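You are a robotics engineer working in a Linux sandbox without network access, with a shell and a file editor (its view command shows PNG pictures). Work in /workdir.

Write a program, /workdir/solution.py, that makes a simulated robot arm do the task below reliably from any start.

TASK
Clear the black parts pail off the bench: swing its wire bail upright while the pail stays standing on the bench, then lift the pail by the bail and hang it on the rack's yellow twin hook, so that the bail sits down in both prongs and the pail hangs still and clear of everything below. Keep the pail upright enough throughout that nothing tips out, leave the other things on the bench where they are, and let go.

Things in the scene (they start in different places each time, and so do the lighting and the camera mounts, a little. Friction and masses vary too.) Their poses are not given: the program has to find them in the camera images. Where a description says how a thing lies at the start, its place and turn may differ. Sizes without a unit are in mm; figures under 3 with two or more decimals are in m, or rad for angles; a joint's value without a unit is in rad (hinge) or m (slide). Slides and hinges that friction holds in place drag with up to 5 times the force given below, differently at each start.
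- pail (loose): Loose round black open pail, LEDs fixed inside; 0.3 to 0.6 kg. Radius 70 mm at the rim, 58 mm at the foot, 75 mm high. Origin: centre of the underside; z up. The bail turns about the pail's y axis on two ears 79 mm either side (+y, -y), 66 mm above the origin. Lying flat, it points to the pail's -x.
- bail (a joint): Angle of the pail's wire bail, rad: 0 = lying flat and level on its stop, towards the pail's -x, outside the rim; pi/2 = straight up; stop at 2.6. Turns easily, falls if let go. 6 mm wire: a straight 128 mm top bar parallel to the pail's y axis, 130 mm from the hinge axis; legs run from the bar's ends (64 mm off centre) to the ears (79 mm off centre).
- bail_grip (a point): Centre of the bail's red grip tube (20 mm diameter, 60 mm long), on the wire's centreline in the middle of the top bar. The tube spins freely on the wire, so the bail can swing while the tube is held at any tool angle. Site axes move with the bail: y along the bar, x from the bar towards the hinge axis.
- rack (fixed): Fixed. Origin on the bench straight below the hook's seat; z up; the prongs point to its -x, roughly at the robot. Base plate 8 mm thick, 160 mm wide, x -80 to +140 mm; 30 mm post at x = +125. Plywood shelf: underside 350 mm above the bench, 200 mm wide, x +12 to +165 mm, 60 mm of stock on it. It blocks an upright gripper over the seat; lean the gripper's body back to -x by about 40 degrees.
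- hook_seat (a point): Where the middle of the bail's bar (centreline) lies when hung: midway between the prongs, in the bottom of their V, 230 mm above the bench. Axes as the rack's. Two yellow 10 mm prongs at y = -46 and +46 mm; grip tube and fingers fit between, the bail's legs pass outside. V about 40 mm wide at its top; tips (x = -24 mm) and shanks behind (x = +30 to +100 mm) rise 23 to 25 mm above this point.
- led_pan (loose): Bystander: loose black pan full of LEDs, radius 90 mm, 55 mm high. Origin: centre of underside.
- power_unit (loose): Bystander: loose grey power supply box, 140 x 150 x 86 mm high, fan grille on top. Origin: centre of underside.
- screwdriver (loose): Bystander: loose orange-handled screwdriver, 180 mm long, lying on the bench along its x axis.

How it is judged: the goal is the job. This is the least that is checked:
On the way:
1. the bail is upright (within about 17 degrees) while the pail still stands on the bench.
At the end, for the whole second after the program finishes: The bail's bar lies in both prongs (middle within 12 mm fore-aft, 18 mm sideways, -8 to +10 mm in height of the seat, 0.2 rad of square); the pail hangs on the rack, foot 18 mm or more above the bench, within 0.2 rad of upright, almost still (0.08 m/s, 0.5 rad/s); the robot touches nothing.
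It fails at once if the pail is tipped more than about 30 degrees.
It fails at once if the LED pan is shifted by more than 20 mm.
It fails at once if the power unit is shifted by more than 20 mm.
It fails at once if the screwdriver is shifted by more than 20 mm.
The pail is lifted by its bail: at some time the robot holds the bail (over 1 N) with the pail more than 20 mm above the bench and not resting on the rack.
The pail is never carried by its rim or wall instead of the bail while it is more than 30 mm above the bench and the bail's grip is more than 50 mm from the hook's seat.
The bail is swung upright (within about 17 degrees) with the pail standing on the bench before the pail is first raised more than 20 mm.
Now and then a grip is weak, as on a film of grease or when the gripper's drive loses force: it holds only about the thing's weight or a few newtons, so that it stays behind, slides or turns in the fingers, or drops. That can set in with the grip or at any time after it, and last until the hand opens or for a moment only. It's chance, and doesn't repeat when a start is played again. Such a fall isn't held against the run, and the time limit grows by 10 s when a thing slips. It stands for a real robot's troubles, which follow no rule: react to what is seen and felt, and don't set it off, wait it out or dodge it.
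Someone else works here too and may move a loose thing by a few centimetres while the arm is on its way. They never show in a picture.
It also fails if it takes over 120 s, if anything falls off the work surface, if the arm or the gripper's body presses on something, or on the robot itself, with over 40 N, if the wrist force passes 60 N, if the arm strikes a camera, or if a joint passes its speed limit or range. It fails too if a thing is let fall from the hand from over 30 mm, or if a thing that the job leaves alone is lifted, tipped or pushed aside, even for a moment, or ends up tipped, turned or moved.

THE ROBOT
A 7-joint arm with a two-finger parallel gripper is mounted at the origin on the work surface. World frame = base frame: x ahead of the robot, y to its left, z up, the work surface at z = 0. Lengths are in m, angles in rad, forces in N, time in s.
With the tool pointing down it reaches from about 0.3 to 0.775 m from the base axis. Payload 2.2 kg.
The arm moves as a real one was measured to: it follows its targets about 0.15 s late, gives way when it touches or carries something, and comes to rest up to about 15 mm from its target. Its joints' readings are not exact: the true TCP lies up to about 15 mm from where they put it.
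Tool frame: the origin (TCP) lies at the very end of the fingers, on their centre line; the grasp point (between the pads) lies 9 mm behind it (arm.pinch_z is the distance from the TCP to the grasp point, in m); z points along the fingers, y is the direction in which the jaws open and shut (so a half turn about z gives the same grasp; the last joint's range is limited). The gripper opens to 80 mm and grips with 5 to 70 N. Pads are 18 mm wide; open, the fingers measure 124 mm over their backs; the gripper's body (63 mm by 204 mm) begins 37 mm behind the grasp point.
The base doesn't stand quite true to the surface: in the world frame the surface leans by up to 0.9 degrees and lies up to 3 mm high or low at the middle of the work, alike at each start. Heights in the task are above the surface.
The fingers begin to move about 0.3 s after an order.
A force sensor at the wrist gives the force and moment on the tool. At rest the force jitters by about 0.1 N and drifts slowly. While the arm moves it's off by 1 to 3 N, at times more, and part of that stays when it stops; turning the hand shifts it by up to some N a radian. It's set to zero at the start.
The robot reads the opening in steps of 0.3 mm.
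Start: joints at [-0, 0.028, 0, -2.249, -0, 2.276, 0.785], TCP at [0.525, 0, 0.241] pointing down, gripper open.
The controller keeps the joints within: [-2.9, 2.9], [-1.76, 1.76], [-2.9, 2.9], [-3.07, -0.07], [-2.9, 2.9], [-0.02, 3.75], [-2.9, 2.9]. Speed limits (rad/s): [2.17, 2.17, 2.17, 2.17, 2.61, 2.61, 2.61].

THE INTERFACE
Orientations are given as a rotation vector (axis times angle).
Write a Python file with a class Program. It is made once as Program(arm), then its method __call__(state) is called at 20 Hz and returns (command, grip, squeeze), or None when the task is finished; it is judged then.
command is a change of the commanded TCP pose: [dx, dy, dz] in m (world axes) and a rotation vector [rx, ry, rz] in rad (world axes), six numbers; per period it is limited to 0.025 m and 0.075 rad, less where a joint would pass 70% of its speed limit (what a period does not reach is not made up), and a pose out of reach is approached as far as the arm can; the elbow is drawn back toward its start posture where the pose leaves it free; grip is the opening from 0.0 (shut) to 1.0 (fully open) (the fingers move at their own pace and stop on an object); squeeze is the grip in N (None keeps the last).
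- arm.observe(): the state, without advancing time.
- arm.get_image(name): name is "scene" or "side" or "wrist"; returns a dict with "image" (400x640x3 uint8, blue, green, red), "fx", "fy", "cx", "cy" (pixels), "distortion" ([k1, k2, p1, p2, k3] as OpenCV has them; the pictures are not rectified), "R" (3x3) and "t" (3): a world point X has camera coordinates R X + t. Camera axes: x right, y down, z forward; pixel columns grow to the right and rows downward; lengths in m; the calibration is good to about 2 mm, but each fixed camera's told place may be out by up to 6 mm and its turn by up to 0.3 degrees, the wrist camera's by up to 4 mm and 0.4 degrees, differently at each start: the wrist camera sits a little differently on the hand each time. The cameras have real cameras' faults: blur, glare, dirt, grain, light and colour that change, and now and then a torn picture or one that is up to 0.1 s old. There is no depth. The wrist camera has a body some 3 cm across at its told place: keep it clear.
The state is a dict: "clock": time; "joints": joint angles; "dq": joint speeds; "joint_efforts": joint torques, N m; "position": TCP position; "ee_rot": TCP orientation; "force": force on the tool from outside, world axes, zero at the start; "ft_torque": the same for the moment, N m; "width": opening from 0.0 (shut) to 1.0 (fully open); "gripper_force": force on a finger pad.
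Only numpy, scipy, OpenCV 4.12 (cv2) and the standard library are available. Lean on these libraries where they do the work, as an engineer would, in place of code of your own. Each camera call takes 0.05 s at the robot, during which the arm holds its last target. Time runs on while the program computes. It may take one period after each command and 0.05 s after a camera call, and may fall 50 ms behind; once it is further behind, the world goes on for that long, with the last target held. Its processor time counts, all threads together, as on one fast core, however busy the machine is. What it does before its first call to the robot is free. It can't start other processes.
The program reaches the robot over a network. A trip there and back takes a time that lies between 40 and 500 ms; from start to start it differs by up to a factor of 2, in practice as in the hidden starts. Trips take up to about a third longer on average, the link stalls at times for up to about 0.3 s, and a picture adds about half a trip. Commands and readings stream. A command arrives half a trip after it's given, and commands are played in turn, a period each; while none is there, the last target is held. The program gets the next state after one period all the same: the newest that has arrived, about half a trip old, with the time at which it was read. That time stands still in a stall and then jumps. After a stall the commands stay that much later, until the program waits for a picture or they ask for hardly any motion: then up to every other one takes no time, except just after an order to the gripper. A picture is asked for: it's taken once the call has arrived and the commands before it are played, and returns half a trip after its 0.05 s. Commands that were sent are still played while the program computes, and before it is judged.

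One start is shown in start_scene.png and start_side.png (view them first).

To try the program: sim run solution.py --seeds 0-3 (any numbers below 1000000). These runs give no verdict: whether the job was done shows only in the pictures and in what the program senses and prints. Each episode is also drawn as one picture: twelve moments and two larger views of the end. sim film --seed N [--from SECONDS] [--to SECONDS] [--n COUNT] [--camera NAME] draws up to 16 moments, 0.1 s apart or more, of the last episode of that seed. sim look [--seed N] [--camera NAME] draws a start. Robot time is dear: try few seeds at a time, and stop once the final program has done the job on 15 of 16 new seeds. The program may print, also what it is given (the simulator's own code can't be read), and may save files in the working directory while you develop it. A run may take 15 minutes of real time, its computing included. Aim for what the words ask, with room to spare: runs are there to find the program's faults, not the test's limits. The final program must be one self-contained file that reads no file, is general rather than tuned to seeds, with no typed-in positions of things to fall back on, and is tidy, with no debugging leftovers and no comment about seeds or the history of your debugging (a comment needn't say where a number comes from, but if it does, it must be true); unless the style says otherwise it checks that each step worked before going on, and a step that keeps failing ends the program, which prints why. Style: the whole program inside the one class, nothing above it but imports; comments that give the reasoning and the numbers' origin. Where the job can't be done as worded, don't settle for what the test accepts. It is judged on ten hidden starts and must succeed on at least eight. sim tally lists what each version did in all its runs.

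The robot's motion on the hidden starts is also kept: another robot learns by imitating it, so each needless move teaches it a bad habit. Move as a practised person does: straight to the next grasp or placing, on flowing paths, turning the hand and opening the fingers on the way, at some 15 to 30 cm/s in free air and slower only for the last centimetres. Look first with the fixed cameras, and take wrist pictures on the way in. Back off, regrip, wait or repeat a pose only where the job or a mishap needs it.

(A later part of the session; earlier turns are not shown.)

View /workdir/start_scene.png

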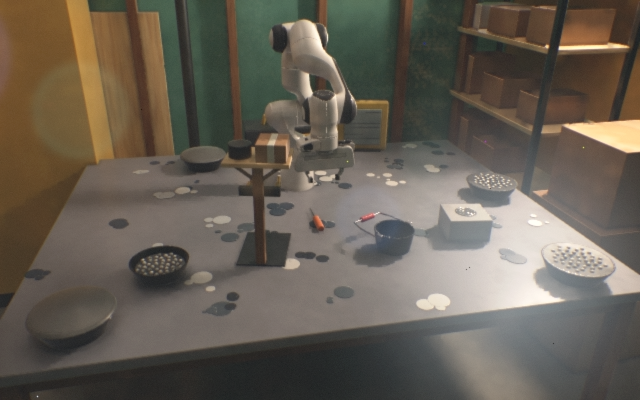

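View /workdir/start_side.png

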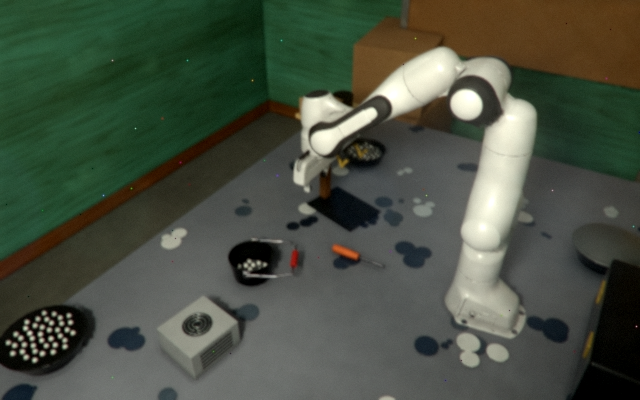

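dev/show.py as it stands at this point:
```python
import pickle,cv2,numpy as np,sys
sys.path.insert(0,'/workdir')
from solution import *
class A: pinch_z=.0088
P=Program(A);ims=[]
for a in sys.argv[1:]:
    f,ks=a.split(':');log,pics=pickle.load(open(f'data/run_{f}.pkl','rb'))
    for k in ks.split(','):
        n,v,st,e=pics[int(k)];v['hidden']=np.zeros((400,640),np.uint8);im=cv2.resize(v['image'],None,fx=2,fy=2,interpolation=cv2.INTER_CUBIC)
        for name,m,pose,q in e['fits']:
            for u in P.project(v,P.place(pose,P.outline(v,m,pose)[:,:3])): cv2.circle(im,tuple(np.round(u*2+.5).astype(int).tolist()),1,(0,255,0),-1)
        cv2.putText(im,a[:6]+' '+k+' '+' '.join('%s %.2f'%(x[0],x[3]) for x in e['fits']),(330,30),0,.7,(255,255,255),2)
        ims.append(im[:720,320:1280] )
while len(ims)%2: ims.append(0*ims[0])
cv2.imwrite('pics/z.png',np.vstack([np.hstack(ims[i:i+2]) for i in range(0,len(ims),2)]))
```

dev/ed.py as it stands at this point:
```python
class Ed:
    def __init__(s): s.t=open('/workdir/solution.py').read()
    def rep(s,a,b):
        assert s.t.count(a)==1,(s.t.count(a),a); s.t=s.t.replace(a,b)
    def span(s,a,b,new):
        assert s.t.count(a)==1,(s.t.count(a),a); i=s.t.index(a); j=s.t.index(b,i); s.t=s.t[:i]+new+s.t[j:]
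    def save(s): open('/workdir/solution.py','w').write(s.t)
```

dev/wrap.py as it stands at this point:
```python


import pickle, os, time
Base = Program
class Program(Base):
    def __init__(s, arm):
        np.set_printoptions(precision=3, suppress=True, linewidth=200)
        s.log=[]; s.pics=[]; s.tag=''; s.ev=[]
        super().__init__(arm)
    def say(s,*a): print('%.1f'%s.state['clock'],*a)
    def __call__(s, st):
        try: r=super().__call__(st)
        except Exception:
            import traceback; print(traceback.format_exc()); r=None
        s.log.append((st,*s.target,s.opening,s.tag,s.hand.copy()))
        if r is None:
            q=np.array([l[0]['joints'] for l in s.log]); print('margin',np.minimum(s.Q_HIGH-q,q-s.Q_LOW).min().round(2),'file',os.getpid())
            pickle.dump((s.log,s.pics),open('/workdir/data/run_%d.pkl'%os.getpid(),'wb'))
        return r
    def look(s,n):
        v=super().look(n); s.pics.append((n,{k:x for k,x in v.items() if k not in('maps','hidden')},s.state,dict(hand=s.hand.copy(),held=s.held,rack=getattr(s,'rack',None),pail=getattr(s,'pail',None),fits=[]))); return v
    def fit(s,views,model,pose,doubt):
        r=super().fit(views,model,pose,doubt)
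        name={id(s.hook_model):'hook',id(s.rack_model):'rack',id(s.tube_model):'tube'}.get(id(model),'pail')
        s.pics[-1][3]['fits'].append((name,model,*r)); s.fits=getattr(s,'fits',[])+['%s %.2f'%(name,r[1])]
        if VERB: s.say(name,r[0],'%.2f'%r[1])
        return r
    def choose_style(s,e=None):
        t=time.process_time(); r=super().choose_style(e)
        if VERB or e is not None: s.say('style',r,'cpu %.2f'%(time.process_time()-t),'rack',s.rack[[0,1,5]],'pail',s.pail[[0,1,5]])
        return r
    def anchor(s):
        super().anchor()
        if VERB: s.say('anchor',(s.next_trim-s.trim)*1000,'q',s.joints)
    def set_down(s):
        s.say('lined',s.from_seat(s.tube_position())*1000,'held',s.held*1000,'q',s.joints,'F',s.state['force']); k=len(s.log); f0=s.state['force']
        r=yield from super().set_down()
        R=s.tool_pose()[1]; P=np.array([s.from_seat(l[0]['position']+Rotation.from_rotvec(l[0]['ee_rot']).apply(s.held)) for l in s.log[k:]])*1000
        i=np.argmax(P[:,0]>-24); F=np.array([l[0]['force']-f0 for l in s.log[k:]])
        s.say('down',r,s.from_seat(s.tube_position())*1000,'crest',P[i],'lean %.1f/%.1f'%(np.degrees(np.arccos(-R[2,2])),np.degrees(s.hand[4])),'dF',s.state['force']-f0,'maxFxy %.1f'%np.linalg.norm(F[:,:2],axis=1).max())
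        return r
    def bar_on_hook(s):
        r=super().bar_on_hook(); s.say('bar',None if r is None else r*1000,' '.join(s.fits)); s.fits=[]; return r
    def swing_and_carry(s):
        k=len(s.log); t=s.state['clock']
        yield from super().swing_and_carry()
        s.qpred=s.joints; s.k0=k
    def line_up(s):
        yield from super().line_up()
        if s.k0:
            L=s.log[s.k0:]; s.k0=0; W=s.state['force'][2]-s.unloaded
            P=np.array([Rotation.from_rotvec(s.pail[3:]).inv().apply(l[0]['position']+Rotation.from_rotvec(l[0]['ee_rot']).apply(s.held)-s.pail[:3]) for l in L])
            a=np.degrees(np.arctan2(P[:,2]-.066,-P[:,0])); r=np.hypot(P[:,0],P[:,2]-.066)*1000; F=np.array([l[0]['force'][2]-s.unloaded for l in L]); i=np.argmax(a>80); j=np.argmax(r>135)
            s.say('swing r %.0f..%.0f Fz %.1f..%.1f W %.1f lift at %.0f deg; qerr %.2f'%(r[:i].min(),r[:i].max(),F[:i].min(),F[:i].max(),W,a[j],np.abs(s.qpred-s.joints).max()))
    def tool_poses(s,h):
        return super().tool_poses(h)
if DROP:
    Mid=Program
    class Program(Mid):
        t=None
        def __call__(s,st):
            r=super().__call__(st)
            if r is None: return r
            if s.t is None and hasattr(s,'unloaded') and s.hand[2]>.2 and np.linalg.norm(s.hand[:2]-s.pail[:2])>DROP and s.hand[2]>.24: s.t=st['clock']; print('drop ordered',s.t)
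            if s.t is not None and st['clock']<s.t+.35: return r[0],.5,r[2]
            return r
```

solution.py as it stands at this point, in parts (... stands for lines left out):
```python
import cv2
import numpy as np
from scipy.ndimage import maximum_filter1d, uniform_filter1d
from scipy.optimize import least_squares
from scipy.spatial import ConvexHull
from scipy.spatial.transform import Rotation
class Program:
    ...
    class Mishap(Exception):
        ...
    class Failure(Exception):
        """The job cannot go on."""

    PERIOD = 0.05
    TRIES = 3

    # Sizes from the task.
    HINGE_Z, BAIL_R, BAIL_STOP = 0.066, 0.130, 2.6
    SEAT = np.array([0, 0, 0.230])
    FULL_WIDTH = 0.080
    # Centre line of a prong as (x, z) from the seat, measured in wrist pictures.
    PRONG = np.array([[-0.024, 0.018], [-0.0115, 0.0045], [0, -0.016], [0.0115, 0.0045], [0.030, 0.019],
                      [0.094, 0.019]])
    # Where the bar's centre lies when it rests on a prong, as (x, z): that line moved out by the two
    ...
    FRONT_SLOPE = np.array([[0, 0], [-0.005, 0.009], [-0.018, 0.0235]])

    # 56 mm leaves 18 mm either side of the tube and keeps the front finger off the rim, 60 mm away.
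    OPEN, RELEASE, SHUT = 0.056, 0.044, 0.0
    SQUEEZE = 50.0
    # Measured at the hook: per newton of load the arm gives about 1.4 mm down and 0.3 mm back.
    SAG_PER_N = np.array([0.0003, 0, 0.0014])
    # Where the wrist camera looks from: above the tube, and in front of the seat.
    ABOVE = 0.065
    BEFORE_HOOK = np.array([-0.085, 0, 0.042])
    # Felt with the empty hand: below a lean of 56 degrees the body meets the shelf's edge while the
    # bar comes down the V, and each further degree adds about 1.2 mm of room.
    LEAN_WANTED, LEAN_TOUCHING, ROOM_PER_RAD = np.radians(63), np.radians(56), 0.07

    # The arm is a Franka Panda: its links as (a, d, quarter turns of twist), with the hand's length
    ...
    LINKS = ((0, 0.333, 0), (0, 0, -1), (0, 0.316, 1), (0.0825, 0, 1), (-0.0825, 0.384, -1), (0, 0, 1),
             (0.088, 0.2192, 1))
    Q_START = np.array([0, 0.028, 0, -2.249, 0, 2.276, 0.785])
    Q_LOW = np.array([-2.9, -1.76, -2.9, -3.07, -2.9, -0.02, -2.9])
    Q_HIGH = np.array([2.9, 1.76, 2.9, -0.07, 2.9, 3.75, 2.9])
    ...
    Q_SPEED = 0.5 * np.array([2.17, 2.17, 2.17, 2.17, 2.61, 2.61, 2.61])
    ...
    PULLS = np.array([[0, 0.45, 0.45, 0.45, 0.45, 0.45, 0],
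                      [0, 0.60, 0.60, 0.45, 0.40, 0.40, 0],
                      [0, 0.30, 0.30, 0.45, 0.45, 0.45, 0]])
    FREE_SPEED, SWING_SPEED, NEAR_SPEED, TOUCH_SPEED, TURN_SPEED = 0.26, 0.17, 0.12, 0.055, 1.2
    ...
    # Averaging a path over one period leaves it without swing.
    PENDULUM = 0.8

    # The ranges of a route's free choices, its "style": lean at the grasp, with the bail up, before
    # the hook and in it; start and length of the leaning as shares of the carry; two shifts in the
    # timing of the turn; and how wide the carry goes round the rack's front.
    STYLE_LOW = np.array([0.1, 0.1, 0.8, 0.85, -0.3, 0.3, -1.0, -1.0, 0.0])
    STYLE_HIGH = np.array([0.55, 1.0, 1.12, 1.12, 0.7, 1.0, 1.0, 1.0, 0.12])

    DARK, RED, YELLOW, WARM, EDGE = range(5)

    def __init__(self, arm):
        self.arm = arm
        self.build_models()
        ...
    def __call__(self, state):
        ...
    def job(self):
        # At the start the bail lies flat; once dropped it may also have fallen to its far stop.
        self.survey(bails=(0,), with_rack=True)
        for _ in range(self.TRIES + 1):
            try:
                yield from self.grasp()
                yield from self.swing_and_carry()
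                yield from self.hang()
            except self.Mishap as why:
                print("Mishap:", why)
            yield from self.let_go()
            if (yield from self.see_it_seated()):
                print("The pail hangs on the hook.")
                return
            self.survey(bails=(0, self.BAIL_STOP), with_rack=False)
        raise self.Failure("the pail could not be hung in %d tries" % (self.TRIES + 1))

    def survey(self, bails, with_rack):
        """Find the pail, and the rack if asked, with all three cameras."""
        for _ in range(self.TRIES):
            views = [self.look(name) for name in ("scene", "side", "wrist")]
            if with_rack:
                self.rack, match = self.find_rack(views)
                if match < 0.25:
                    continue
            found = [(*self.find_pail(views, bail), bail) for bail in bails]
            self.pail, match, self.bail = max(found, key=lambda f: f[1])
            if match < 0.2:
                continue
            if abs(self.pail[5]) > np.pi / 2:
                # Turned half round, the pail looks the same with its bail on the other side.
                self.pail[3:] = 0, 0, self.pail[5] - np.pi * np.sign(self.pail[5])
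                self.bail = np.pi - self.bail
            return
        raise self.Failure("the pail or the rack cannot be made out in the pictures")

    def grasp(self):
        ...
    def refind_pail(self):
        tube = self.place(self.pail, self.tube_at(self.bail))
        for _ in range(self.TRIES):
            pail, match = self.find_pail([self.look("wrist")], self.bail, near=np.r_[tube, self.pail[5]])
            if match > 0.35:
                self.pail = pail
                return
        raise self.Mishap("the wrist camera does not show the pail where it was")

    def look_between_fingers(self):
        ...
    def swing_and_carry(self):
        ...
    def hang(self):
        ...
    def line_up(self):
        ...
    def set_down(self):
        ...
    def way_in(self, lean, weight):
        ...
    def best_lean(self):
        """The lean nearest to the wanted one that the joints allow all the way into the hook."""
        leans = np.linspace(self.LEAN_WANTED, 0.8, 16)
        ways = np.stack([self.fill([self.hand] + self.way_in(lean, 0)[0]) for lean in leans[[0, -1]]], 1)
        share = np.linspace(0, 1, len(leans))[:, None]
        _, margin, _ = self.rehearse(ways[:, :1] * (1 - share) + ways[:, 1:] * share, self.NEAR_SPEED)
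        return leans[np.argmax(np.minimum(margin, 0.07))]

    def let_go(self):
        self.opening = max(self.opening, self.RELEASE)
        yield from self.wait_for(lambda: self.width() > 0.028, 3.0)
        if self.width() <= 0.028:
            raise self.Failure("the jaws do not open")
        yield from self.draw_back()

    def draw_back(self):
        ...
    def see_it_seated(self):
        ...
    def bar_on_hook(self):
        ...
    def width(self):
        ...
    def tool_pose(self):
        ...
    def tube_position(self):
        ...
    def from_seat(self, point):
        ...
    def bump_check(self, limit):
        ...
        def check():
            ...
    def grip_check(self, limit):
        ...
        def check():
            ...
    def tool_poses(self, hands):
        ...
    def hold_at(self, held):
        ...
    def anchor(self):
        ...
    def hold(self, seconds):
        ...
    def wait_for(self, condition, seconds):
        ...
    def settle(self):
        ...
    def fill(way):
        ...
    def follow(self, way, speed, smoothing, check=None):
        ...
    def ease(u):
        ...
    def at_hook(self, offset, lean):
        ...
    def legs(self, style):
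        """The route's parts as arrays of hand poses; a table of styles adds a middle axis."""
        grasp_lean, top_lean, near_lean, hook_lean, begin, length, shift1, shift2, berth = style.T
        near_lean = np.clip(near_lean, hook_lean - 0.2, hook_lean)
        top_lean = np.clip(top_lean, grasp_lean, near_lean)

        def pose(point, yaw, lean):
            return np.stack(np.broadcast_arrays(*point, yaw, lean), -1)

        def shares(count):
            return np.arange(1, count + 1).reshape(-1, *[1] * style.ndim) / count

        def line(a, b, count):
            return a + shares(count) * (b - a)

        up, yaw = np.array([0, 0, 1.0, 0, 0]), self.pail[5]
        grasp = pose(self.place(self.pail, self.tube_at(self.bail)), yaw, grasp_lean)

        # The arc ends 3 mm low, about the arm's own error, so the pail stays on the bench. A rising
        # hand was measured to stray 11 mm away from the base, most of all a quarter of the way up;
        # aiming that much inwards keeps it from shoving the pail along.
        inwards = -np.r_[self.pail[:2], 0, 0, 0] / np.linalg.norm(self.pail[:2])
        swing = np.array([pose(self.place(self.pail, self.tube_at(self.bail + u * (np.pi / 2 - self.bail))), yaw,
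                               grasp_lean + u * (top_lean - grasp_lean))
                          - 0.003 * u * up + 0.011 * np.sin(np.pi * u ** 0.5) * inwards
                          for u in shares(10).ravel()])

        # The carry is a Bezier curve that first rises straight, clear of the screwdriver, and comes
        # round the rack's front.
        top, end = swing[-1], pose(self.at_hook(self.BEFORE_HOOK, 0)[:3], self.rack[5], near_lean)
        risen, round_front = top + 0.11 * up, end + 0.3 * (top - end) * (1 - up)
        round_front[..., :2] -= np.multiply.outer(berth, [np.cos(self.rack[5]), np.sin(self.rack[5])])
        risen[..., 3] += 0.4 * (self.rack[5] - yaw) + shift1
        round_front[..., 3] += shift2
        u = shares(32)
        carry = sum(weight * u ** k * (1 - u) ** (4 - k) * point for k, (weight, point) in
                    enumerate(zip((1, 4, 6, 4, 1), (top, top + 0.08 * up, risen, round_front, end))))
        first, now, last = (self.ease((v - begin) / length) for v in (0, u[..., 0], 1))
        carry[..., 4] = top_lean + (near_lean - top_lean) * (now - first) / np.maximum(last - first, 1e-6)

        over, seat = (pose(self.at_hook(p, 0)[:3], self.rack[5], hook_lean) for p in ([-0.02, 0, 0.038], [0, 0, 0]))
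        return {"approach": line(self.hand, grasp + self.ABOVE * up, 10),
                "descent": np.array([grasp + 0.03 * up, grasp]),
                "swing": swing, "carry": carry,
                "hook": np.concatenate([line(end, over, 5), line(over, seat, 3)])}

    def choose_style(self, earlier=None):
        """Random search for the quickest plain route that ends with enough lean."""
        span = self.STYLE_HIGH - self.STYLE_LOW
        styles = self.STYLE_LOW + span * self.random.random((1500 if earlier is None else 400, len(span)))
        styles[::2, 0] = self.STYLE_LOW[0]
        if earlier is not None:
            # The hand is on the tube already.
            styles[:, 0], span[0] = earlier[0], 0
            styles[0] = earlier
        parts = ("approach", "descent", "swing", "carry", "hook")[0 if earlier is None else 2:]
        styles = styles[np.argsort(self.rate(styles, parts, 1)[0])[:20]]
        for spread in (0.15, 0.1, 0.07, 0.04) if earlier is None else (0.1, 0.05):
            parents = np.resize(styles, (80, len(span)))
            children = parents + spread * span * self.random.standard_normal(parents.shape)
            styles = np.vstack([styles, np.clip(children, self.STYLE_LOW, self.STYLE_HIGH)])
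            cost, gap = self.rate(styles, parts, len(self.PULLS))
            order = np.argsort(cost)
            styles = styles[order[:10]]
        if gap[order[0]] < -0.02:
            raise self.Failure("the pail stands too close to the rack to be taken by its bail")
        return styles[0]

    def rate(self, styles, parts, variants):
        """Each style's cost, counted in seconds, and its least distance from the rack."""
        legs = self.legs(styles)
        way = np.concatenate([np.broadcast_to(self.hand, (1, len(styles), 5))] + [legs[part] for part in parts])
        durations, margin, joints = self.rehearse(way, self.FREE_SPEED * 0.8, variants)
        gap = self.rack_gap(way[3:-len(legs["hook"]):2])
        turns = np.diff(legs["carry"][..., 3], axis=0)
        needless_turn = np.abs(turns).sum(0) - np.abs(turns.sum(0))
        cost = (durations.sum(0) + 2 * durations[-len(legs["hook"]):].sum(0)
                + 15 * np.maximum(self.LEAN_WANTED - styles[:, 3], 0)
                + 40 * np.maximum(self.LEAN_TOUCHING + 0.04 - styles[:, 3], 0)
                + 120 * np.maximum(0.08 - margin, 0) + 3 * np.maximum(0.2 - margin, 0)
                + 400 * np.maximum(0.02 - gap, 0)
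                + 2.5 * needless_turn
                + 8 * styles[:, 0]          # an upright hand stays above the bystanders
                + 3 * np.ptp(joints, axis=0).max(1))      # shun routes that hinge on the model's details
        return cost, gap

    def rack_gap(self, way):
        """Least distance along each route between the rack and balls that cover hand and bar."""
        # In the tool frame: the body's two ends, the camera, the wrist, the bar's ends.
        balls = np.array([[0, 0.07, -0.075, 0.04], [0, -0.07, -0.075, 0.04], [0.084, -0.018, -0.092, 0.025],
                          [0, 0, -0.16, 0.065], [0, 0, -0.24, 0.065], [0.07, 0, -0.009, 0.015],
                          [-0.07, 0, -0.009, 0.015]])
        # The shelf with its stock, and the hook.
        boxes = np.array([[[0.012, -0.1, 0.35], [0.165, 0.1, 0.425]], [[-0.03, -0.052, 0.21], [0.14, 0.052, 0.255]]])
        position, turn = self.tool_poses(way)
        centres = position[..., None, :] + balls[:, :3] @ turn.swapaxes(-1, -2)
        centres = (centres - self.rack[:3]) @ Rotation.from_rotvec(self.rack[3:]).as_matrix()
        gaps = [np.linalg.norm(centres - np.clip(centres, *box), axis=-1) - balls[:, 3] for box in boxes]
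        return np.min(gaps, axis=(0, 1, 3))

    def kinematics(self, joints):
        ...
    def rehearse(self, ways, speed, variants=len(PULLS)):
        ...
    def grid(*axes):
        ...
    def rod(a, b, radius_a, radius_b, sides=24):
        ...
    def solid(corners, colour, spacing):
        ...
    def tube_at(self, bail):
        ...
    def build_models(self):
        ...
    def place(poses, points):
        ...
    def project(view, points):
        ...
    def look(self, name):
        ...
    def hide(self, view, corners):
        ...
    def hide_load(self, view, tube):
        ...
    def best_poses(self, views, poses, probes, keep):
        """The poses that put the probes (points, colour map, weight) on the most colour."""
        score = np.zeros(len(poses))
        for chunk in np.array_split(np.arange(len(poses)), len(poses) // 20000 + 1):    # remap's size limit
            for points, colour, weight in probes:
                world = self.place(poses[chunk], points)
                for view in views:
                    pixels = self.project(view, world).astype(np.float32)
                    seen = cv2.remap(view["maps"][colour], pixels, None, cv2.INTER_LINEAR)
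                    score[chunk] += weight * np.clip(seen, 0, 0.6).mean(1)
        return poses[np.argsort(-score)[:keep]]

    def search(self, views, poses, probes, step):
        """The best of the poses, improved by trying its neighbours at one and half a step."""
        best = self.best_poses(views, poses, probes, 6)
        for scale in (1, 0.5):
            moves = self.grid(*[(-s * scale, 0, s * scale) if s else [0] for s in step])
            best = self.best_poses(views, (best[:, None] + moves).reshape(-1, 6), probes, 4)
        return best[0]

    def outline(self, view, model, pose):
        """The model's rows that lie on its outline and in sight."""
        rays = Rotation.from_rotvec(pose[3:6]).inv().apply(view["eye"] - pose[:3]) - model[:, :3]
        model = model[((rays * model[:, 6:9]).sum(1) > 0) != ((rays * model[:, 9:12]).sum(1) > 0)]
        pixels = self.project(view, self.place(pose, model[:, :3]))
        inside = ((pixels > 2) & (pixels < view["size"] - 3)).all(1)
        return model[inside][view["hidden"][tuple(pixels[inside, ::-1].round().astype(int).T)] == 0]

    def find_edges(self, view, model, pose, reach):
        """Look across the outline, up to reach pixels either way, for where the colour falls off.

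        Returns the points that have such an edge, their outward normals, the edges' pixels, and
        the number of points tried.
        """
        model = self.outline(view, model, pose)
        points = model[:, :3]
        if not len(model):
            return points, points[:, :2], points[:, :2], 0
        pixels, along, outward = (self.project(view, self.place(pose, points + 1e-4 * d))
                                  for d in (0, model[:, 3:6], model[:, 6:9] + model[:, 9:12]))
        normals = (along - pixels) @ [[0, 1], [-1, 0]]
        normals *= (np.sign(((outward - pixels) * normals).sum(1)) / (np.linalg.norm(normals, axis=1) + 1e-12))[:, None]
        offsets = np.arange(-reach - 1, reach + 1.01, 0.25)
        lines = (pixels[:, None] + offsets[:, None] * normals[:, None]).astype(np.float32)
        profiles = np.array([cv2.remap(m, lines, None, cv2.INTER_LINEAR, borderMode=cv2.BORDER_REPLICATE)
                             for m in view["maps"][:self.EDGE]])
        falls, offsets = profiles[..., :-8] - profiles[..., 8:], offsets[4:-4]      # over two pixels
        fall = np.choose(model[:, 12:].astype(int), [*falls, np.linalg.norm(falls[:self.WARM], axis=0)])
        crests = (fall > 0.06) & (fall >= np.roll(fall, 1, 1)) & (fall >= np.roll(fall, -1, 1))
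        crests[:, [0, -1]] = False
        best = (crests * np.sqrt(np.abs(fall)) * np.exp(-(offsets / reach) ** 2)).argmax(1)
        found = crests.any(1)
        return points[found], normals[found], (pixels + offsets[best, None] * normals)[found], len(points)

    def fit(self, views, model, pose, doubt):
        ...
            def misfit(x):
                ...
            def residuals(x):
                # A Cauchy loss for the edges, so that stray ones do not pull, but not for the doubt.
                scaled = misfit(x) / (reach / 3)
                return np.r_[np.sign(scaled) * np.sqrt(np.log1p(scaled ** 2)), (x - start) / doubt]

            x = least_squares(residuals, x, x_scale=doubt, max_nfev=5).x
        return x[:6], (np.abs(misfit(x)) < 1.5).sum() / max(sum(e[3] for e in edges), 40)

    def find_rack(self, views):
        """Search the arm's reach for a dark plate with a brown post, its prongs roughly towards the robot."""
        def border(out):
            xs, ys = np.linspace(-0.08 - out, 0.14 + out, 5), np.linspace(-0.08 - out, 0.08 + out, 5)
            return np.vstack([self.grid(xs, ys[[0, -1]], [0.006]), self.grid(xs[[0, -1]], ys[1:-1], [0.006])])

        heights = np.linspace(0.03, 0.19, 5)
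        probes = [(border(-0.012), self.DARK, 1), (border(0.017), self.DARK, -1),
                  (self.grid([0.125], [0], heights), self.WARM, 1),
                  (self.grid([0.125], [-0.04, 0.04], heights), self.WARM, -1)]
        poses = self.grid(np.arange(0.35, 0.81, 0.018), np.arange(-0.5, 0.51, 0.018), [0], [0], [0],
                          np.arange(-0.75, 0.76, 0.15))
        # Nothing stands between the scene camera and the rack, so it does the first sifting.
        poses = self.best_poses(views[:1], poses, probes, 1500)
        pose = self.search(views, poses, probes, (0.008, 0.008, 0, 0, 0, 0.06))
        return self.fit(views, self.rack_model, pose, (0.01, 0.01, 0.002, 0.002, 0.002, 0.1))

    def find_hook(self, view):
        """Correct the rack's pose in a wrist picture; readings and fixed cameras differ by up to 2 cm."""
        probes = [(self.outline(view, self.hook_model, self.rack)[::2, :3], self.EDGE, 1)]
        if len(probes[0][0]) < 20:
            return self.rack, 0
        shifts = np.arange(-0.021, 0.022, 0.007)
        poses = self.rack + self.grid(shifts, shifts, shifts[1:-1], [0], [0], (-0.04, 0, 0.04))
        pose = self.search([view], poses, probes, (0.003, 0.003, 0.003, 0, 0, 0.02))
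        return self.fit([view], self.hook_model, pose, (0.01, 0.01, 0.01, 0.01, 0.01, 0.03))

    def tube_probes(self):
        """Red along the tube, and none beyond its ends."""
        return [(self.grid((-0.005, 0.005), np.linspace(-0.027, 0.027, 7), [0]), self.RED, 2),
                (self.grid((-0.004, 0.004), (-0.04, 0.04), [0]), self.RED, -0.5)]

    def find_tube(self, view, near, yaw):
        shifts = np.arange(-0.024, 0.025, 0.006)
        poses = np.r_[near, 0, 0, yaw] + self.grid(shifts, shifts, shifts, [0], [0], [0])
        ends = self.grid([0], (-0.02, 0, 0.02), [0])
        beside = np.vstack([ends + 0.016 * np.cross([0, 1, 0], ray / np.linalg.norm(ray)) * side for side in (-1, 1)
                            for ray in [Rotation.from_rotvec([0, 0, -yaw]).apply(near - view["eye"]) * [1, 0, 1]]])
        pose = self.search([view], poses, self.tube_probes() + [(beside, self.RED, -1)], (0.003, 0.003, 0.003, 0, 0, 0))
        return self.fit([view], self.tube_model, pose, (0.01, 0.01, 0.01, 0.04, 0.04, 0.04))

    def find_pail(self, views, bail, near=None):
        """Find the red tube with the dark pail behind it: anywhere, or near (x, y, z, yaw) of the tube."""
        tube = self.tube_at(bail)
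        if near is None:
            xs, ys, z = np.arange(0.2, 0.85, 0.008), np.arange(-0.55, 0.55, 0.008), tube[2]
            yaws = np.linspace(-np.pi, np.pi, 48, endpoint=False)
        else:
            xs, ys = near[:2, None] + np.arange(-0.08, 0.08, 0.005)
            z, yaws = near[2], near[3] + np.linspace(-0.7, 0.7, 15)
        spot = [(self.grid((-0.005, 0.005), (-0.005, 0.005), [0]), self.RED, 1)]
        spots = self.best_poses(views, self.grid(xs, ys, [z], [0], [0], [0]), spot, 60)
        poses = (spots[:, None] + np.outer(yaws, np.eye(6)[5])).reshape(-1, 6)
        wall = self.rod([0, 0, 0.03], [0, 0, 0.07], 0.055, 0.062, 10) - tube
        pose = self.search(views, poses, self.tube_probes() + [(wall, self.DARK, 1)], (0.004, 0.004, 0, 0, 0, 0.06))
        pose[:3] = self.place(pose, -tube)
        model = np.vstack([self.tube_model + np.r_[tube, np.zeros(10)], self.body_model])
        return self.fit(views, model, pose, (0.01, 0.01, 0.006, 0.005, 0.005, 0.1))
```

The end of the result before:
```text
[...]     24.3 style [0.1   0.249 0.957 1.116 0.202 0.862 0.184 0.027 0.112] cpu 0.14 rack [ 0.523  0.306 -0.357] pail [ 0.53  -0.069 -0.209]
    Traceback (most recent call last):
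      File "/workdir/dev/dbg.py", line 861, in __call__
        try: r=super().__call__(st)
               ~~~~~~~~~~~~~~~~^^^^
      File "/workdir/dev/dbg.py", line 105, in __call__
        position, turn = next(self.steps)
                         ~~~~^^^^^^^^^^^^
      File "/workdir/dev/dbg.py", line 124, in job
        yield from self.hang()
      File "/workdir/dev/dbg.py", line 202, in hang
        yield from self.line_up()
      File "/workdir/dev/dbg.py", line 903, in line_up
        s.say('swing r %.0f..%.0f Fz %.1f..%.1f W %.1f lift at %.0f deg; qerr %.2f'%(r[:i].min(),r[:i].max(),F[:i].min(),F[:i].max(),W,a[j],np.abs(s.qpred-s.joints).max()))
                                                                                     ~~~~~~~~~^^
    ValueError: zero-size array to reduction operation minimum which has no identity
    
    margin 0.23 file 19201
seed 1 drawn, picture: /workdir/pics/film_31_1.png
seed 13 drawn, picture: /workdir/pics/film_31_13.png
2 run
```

```bash
cd /workdir; python3 dev/show.py 19200:7,8 19201:7,8; sim film --seed 1 --from 10.3 --to 12.5 --n 12 --camera side
```

View /workdir/pics/z.png

View /workdir/pics/film_31_1.png

```text
picture: /workdir/pics/part_0_1.png
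```

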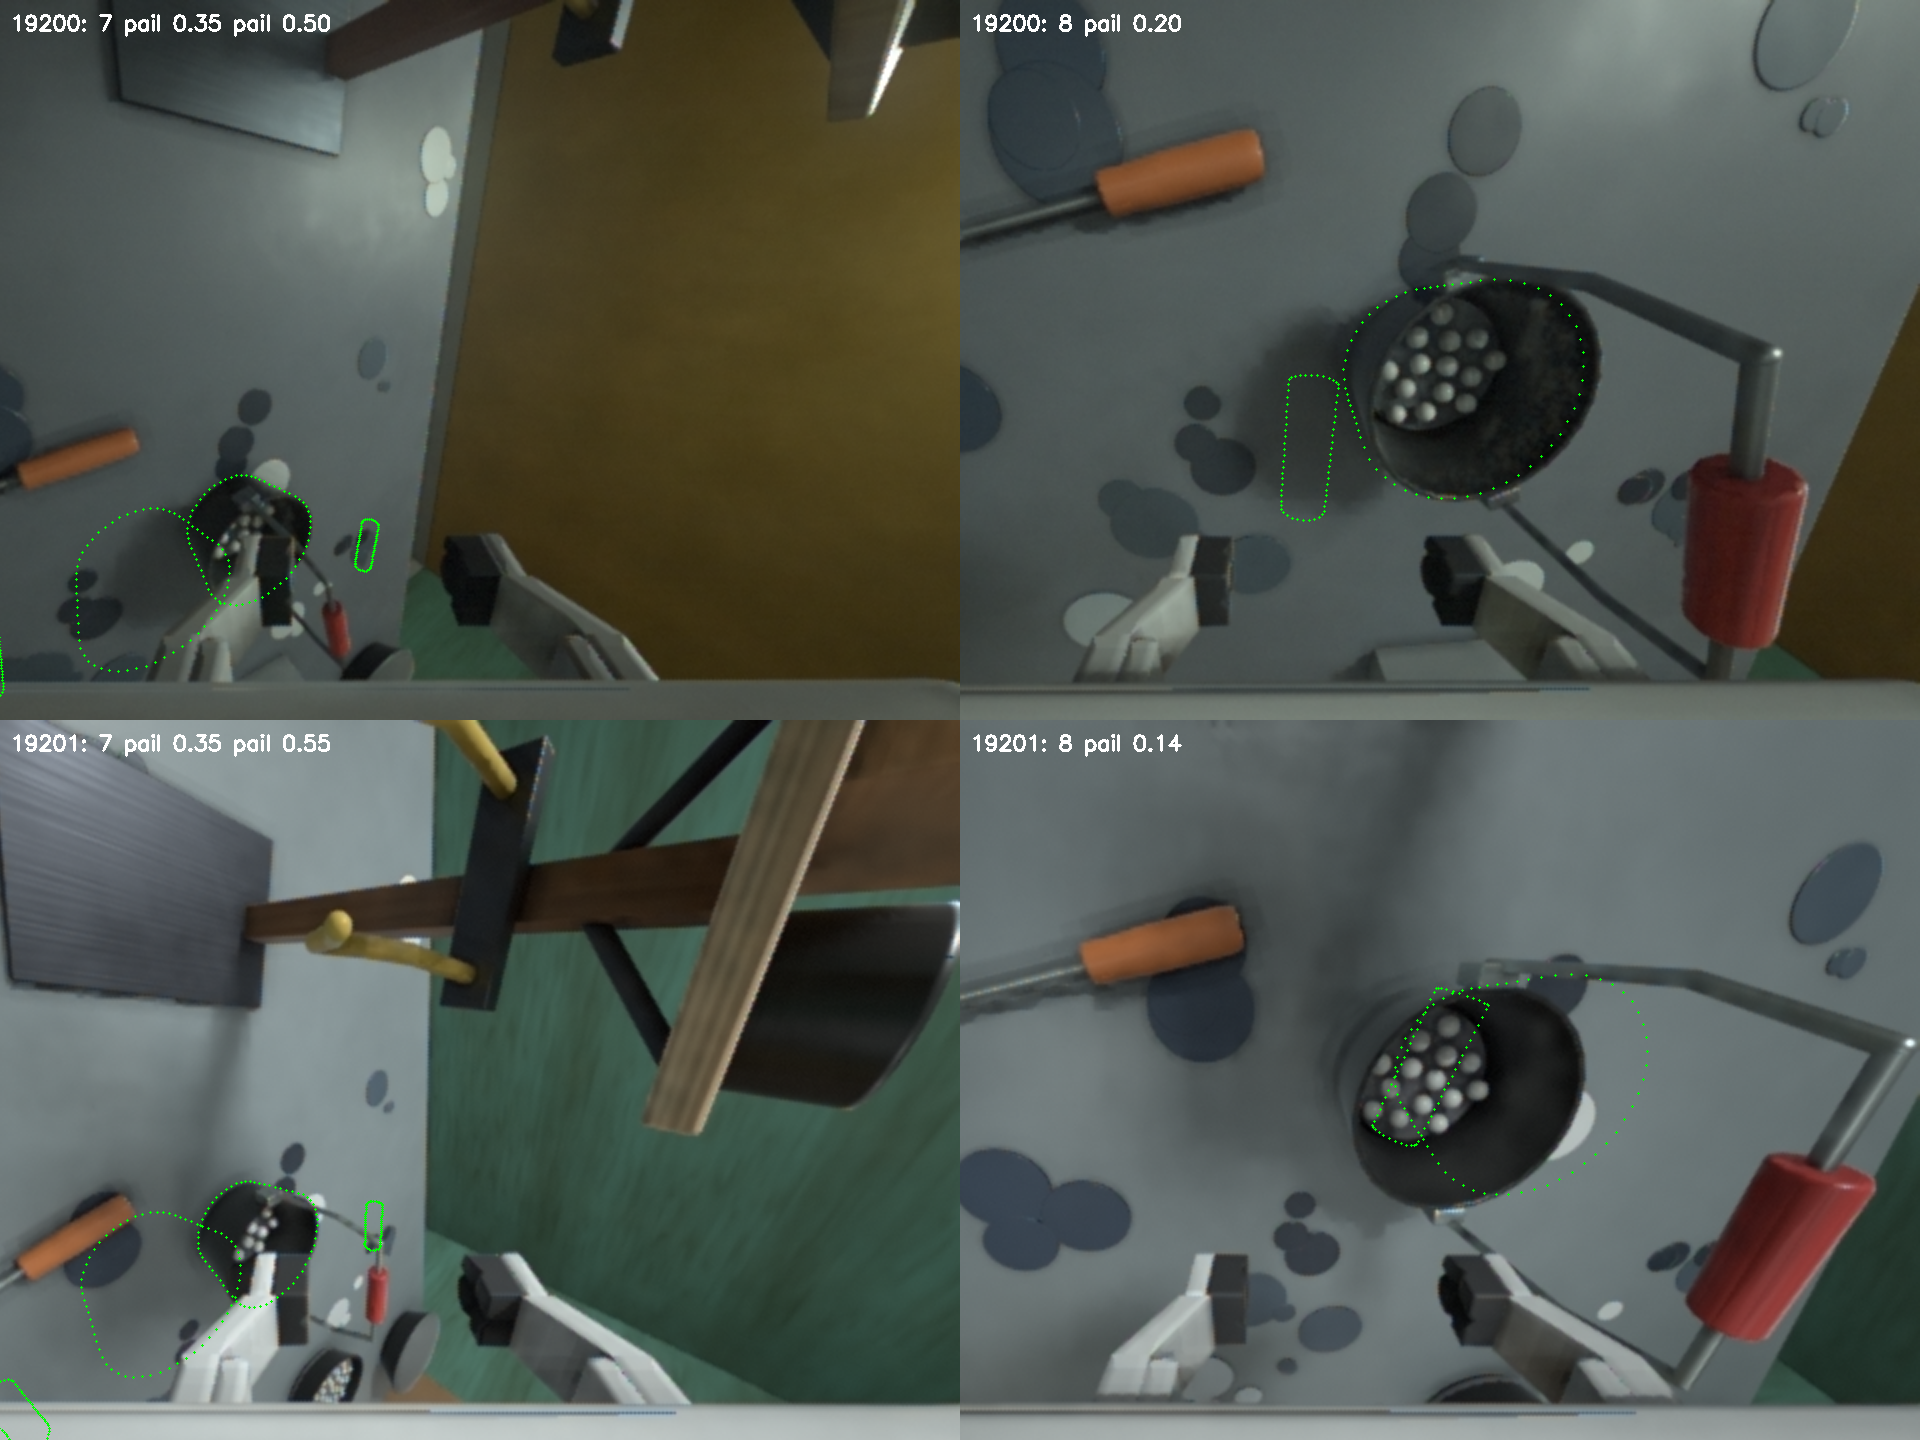

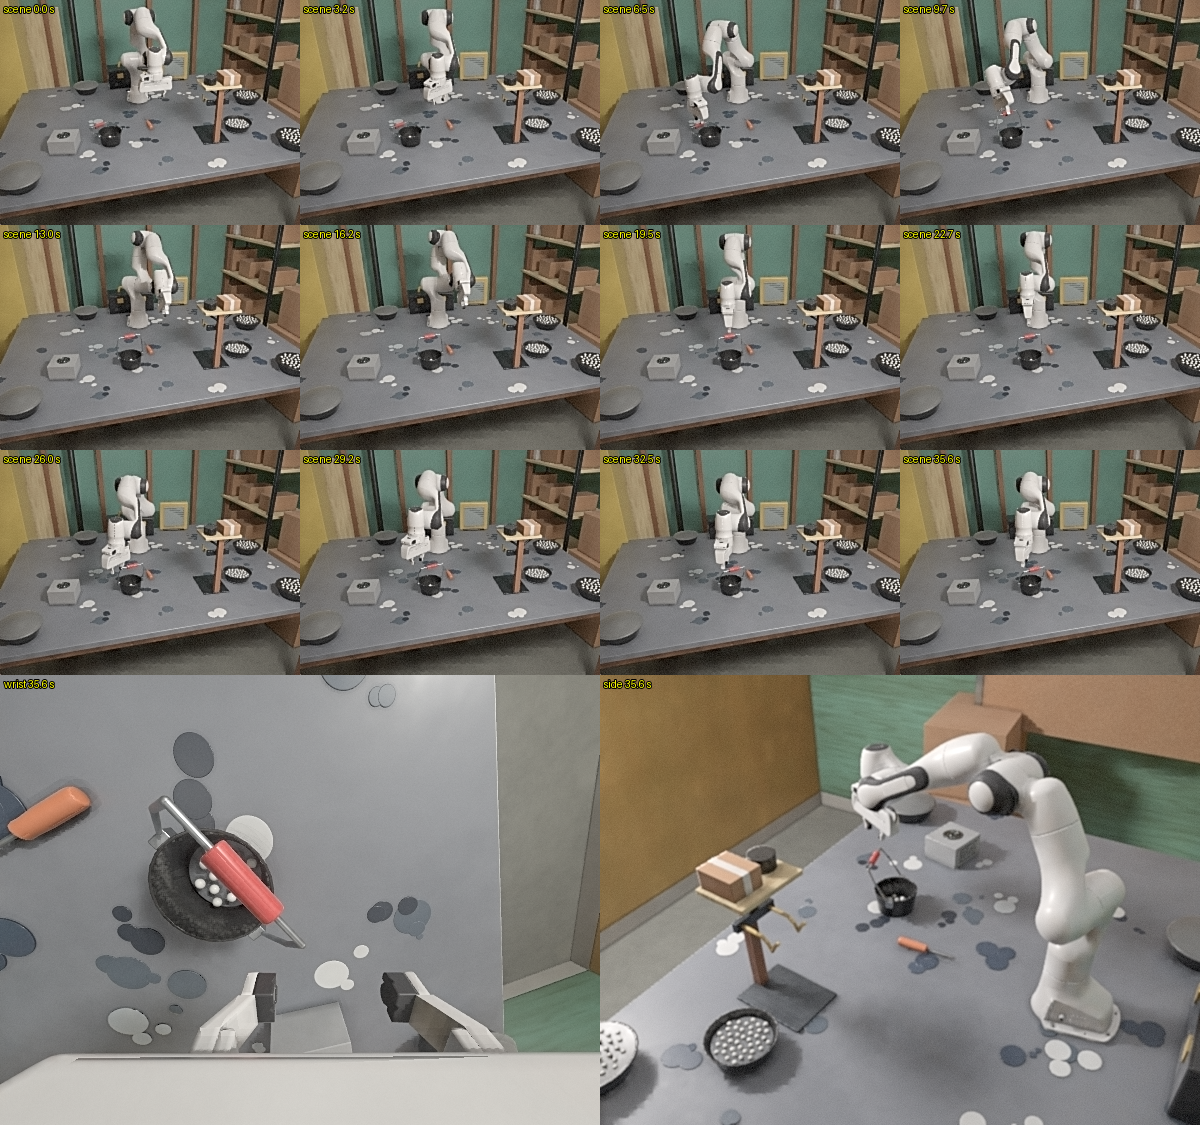

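```bash
cd /workdir/dev; python3 - <<'E'
from ed import Ed
e=Ed()
e.rep("HINGE_Z, BAIL_R, BAIL_STOP = 0.066, 0.130, 2.6","HINGE_Z, BAIL_R = 0.066, 0.130")
e.rep('''        # At the start the bail lies flat; once dropped it may also have fallen to its far stop.
        self.survey(bails=(0,), with_rack=True)''','''        self.survey(bails=[0], with_rack=True)''')
e.rep('''                print("Mishap:", why)
''','''                print("Mishap:", why)
                yield from self.put_down()
''')
e.rep('''            self.survey(bails=(0, self.BAIL_STOP), with_rack=False)''','''            # A bail that was let go may lie flat again, or its hinge's friction may hold it up.
            self.survey(bails=np.linspace(0, np.pi / 2, 10), with_rack=False)''')
e.rep('''            found = [(*self.find_pail(views, bail), bail) for bail in bails]
            self.pail, match, self.bail = max(found, key=lambda f: f[1])
''','''            self.pail, self.bail, match = self.find_pail(views, bails)
''')
e.span("        tube = self.place(self.pail, self.tube_at(self.bail))\n        for _","        raise self.Mishap(\"the wrist camera does",'''        near = np.r_[self.place(self.pail, self.tube_at(self.bail)), self.pail[5]]
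        for _ in range(self.TRIES):
            pail, bail, match = self.find_pail([self.look("wrist")], [self.bail], near)
            if match > 0.35:
                self.pail, self.bail = pail, bail
                return
''')
e.rep('''    def let_go(self):''','''    def put_down(self):
        """If the pail still hangs from the hand, stand it on the bench, away from the rack."""
        standing = self.pail[2] + self.HINGE_Z + self.BAIL_R if self.width() > 0.012 else np.inf
        if self.opening == self.SHUT and self.hand[2] > standing + 0.01:
            clear = self.hand - 0.05 * np.array([np.cos(self.rack[5]), np.sin(self.rack[5]), 0, 0, 0])
            down = np.r_[clear[:2], standing - 0.008, clear[3:]]
            yield from self.follow([clear, down], self.NEAR_SPEED, self.PENDULUM)

    def let_go(self):''')
e.rep("STYLE_HIGH = np.array([0.55, 1.0,","STYLE_HIGH = np.array([1.0, 1.0,")
e.rep("        top_lean = np.clip(top_lean, grasp_lean, near_lean)","        top_lean = np.maximum(np.minimum(top_lean, near_lean), grasp_lean)")
e.rep("0.011 * np.sin(np.pi * u ** 0.5) * inwards","0.011 * np.sin(np.pi * u ** 0.5) * abs(np.cos(self.bail)) * inwards")
e.rep('''        return {"approach": line(self.hand, grasp + self.ABOVE * up, 10),
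                "descent": np.array([grasp + 0.03 * up, grasp]),''','''        back = np.concatenate([-self.tool_poses(grasp)[1][..., 2], 0 * grasp[..., 3:]], -1)
        return {"approach": line(self.hand, grasp + self.BEFORE_TUBE * back, 10),
                "descent": np.array([grasp + 0.03 * back, grasp]),''')
e.rep("    # Where the wrist camera looks from: above the tube, and in front of the seat.\n    ABOVE = 0.065","    # Where the wrist camera looks from: back from the tube along the fingers, and in front of the seat.\n    BEFORE_TUBE = 0.065")
e.rep("                + 8 * styles[:, 0]          # an upright hand stays above the bystanders\n","                + 2 * styles[:, 0] + 100 * np.maximum(0.09 - low_corner, 0)\n")
e.rep("        cost = (durations.sum(0)","        # At the grasp the body's lower end should stay above the tallest bystander, 86 mm.\n        low_corner = self.tube_at(self.bail)[2] + 0.037 * np.cos(styles[:, 0]) - 0.102 * np.sin(styles[:, 0])\n        cost = (durations.sum(0)")
e.span("        # In the tool frame: the body's two ends","        position, turn = self.tool_poses(way)",'''        # As (x, y, z, radius) in the tool frame: the body's two ends, the camera, the wrist, the bar.
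        balls = np.array([[0, 0.07, -0.075, 0.04], [0, -0.07, -0.075, 0.04], [0.084, -0.018, -0.092, 0.025],
                          [0, 0, -0.16, 0.065], [0, 0, -0.24, 0.065],
                          *[[x, 0, -0.009, 0.015] for x in (-0.07, -0.04, 0.04, 0.07)]])
        # As two corners in the rack's frame: the shelf with its stock, and the two prongs.
        boxes = np.array([[[0.012, -0.1, 0.35], [0.165, 0.1, 0.425]],
                          [[-0.03, -0.051, 0.21], [0.11, -0.041, 0.255]], [[-0.03, 0.041, 0.21], [0.11, 0.051, 0.255]]])
''')
e.rep("if gap[order[0]] < -0.02:","if gap[order[0]] < -0.014:")
# searching and fitting
e.rep('''        """The poses that put the probes (points, colour map, weight) on the most colour."""''','''        """The poses that put the probes (points, colour map, weight) on the most colour, and the top score."""''')
e.rep("        return poses[np.argsort(-score)[:keep]]","        return poses[np.argsort(-score)[:keep]], score.max()")
e.span('''        """The best of the poses, improved''',"    def outline",'''        """The best of the poses, improved by trying its neighbours at one and half a step, and its score."""
        best, score = self.best_poses(views, poses, probes, 6)
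        for scale in (1, 0.5):
            moves = self.grid(*[(-s * scale, 0, s * scale) if s else [0] for s in step])
            best, score = self.best_poses(views, (best[:, None] + moves).reshape(-1, 6), probes, 4)
        return best[0], score

''')
e.span("        Returns the points that have such an edge","        pixels, along, outward",'''        Returns the model's rows that were tried, whether each has such an edge, its outward normal
        and the edge's pixel.
        """
        model = self.outline(view, model, pose)
        points = model[:, :3]
        if not len(model):
            return model, np.zeros(0, bool), points[:, :2], points[:, :2]
''')
e.span("        found = crests.any(1)","    def find_rack",'''        return model, crests.any(1), normals, pixels + offsets[best, None] * normals

    def fit(self, views, model, pose, doubt, bail=None):
        """Fit a pose, known to within doubt, to the edges. Returns it, the bail's angle and how well they match.

        Besides the pose, one unknown takes up the blur, which makes a thing look larger or smaller
        all round, and one is the bail's angle, which places the pail's red part.
        """
        start = x = np.r_[pose, 0, bail or 0]
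        # A flat bail lies on its stop; any other may be a step of the search away.
        doubt = np.r_[doubt, 0.5, 0.1 if bail else 1e-4]

        def swung(rows, angle, since):
            rows = rows.copy()
            if bail is not None:
                rows[rows[:, 12] == self.RED, :3] += self.tube_at(angle) - self.tube_at(since)
            return rows

        for reach in (9, 6, 4, 3):
            angle = x[7]
            edges = [self.find_edges(view, swung(model, angle, start[7]), x, reach) for view in views]

            def misfit(x):
                return np.concatenate([
                    ((self.project(view, self.place(x, swung(rows, x[7], angle)[:, :3])) - pixels) * normals).sum(1)
                    for view, (rows, _, normals, pixels) in zip(views, edges)]) + x[6]

            def residuals(x):
                # A Cauchy loss for the edges, so that stray ones do not pull, but not for the doubt.
                scaled = misfit(x)[found] / (reach / 3)
                return np.r_[np.sign(scaled) * np.sqrt(np.log1p(scaled ** 2)), (x - start) / doubt]

            found = np.concatenate([e[1] for e in edges])
            x = least_squares(residuals, x, x_scale=doubt, max_nfev=5).x
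        # The share of the outline that lies on edges, as a geometric mean over the model's colours,
        # so that a pail whose tube is somewhere else does not pass.
        good, colours = found & (np.abs(misfit(x)) < 1.5), np.concatenate([e[0][:, 12] for e in edges])
        shares = [good[colours == c].sum() / max((colours == c).sum(), 30) for c in np.unique(model[:, 12])]
        return x[:6], x[7], np.prod(shares) ** (1 / len(shares))

''')
e.rep("        poses = self.best_poses(views[:1], poses, probes, 1500)","        poses, _ = self.best_poses(views[:1], poses, probes, 1500)")
e.rep('''        pose = self.search(views, poses, probes, (0.008, 0.008, 0, 0, 0, 0.06))
        return self.fit(views, self.rack_model, pose, (0.01, 0.01, 0.002, 0.002, 0.002, 0.1))''','''        pose, _ = self.search(views, poses, probes, (0.008, 0.008, 0, 0, 0, 0.06))
        pose, _, match = self.fit(views, self.rack_model, pose, (0.01, 0.01, 0.002, 0.002, 0.002, 0.1))
        return pose, match''')
e.rep('''        pose = self.search([view], poses, probes, (0.003, 0.003, 0.003, 0, 0, 0.02))
        return self.fit([view], self.hook_model, pose, (0.01, 0.01, 0.01, 0.01, 0.01, 0.03))''','''        pose, _ = self.search([view], poses, probes, (0.003, 0.003, 0.003, 0, 0, 0.02))
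        pose, _, match = self.fit([view], self.hook_model, pose, (0.01, 0.01, 0.01, 0.01, 0.01, 0.03))
        return pose, match''')
i=e.t.index("    def find_tube")
e.t=e.t[:i]+'''    def find_tube(self, view, near, yaw):
        """Find the tube alone, within about 25 mm of a point."""
        shifts = np.arange(-0.024, 0.025, 0.006)
        poses = np.r_[near, 0, 0, yaw] + self.grid(shifts, shifts, shifts, [0], [0], [0])
        # No red on either side of it, or a tube too far away would fit as well.
        across = np.cross([0, 1, 0], Rotation.from_rotvec([0, 0, -yaw]).apply(near - view["eye"]))
        across *= 0.016 / np.linalg.norm(across)
        axis = self.grid([0], (-0.02, 0, 0.02), [0])
        probes = self.tube_probes() + [(np.vstack([axis + across, axis - across]), self.RED, -1)]
        pose, _ = self.search([view], poses, probes, (0.003, 0.003, 0.003, 0, 0, 0))
        pose, _, match = self.fit([view], self.tube_model, pose, (0.01, 0.01, 0.01, 0.04, 0.04, 0.04))
        return pose, match

    def find_pail(self, views, bails, near=None):
        """Find the red tube with the dark pail at its bail's end: anywhere, or near the tube's (x, y, z, yaw)."""
        if near is None:
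            xs, ys = np.arange(0.2, 0.85, 0.008), np.arange(-0.55, 0.55, 0.008)
            yaws = np.linspace(-np.pi, np.pi, 48, endpoint=False)
        else:
            xs, ys = near[:2, None] + np.arange(-0.08, 0.08, 0.005)
            yaws = near[3] + np.linspace(-0.7, 0.7, 15)
        spot = [(self.grid((-0.005, 0.005), (-0.005, 0.005), [0]), self.RED, 1)]
        wall = self.rod([0, 0, 0.03], [0, 0, 0.07], 0.055, 0.062, 10)
        guesses = []
        for bail in bails:
            tube = self.tube_at(bail)
            z = tube[2] if near is None else near[2]
            spots, _ = self.best_poses(views, self.grid(xs, ys, [z], [0], [0], [0]), spot, 60)
            poses = (spots[:, None] + np.outer(yaws, np.eye(6)[5])).reshape(-1, 6)
            probes = self.tube_probes() + [(wall - tube, self.DARK, 1)]
            guesses.append((*self.search(views, poses, probes, (0.004, 0.004, 0, 0, 0, 0.06)), bail))
        pose, _, bail = max(guesses, key=lambda guess: guess[1])
        pose[:3] = self.place(pose, -self.tube_at(bail))
        model = np.vstack([self.tube_model + np.r_[self.tube_at(bail), np.zeros(10)], self.body_model])
        pose, angle, match = self.fit(views, model, pose, (0.01, 0.01, 0.006, 0.005, 0.005, 0.1), bail)
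        return pose, angle if bail else 0, match
'''
e.save()
w=open('wrap.py').read()
w=w.replace("def fit(s,views,model,pose,doubt):\n        r=super().fit(views,model,pose,doubt)","def fit(s,views,model,pose,doubt,bail=None):\n        r0=super().fit(views,model,pose,doubt,bail); r=r0[0],r0[2]\n        if bail: s.say('bail',bail,r0[1]); model=model.copy(); model[model[:,12]==1,:3]+=s.tube_at(r0[1])-s.tube_at(bail)")
w=w.replace("'%.2f'%r[1])\n        return r\n","'%.2f'%r[1])\n        return r0\n").replace("i=np.argmax(a>80)","i=max(1,np.argmax(a>80))")
open('wrap.py','w').write(w)
E
cat > off.py <<'E'
import pickle,sys,time,glob;sys.path.insert(0,'/workdir')
from solution import *
np.set_printoptions(precision=3,suppress=True,linewidth=220)
class A:
    pinch_z=.0088
    def get_image(s,n): return s.v
    def observe(s): return s.st
def views(P,items):
    o=[]
    for n,v,st in items: P.arm.v,P.arm.st=v,st;o.append(P.look(n))
    return o
if __name__=='__main__':
    P=Program(A())
    for i in range(12):
        d=pickle.load(open(f'../data/s{i}.pkl','rb'));V=views(P,[(n,d[n],d['st']) for n in('scene','side','wrist')]);print(i,*P.find_rack(V),*P.find_pail(V,[0]),'| any',*P.find_pail(V,np.linspace(0,np.pi/2,10))[1:])
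    for f in (19200,19201):
        pics=pickle.load(open(f'../data/run_{f}.pkl','rb'))[1]
        for k in [k for k,p in enumerate(pics) if p[0]=='scene'][1:]:
            V=views(P,[p[:3] for p in pics[k:k+3]]);t=time.time();print(f,k,*P.find_pail(V,np.linspace(0,np.pi/2,10)),time.time()-t)
E
OMP_NUM_THREADS=1 python3 off.py
```

```text
0 [ 0.661 -0.128  0.001  0.003 -0.001  0.18 ] 0.5517981207954918 [ 0.583  0.326 -0.003  0.001 -0.008 -0.268] 0 0.4856334458725017 | any 0 0.4856334458725017
1 [ 0.619  0.33  -0.002  0.006  0.    -0.069] 0.6206804872061026 [ 0.577 -0.282  0.005  0.     0.005  0.436] 0 0.5176727016577817 | any 0 0.5176727016577817
2 [ 0.502 -0.25  -0.001  0.003  0.001 -0.315] 0.48338346020221834 [ 0.554  0.225 -0.002 -0.     0.    -0.798] 0 0.5487319662944136 | any 0 0.5487319662944136
3 [ 0.596  0.143 -0.001 -0.    -0.001 -0.246] 0.6186226824111586 [ 0.534 -0.167  0.002 -0.001  0.005 -0.07 ] 0 0.592011343265951 | any 0 0.592011343265951
4 [ 0.529 -0.223  0.003  0.004 -0.003 -0.243] 0.5559196421702732 [ 0.642  0.317 -0.002  0.002  0.007 -0.628] 0 0.44532831449651583 | any 0 0.44532831449651583
5 [ 0.591  0.312 -0.003  0.002 -0.001 -0.326] 0.5047205008567637 [ 0.532 -0.257 -0.001  0.002  0.    -0.586] 0 0.7945909532496019 | any 0 0.7945909532496019
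6 [ 0.552 -0.221 -0.    -0.    -0.001 -0.135] 0.49585007887932986 [ 0.601  0.093 -0.     0.001  0.009 -0.139] 0 0.787869682348316 | any 0 0.787869682348316
7 [ 0.602  0.262  0.003  0.002 -0.002  0.218] 0.608842882172744 [ 0.56  -0.058  0.002  0.    -0.001 -0.229] 0 0.6296700524878089 | any 0 0.6296700524878089
8 [ 0.611 -0.203  0.001  0.002  0.001 -0.073] 0.5156297632825888 [ 0.543  0.237 -0.008  0.001 -0.004  0.435] 0 0.5974845999874995 | any 0 0.5974845999874995
9 [ 0.524  0.164 -0.005  0.001 -0.     0.283] 0.4453962518707983 [ 0.667 -0.139  0.006 -0.    -0.007  0.676] 0 0.5038049666730613 | any 0 0.5038049666730613
10 [ 0.552 -0.211 -0.002  0.002  0.001  0.28 ] 0.44350613866716776 [ 0.596  0.126 -0.003  0.002  0.    -0.543] 0 0.7200457687473131 | any 0 0.7200457687473131
11 [ 0.443  0.251  0.003  0.001 -0.001 -0.239] 0.5895669023125413 [ 0.491 -0.212 -0.    -0.007  0.008  0.819] 0 0.5525008248485548 | any 0 0.5525008248485548
19200 5 [ 0.536 -0.165 -0.007  0.     0.002 -3.117] 1.211195212079327 0.35218036253024954 0.3701052665710449
19200 11 [ 0.551 -0.175 -0.001 -0.    -0.003 -2.986] 1.2466107815471046 0.39435717075387383 0.3956258296966553
19200 17 [ 0.59  -0.17  -0.007 -0.001  0.004 -2.948] 1.2244284568643877 0.6646006913533633 0.38448143005371094
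19200 23 [ 0.589 -0.167 -0.006 -0.003  0.002 -2.971] 0.9581522280964669 0.5655300334641831 0.40730953216552734
19201 5 [ 0.534 -0.065  0.001 -0.001 -0.     2.945] 1.3359746861271788 0.5885063967413819 0.39773130416870117
19201 11 [ 0.531 -0.071  0.001 -0.    -0.008  2.903] 1.339020723524055 0.4949287090918583 0.38642430305480957
```

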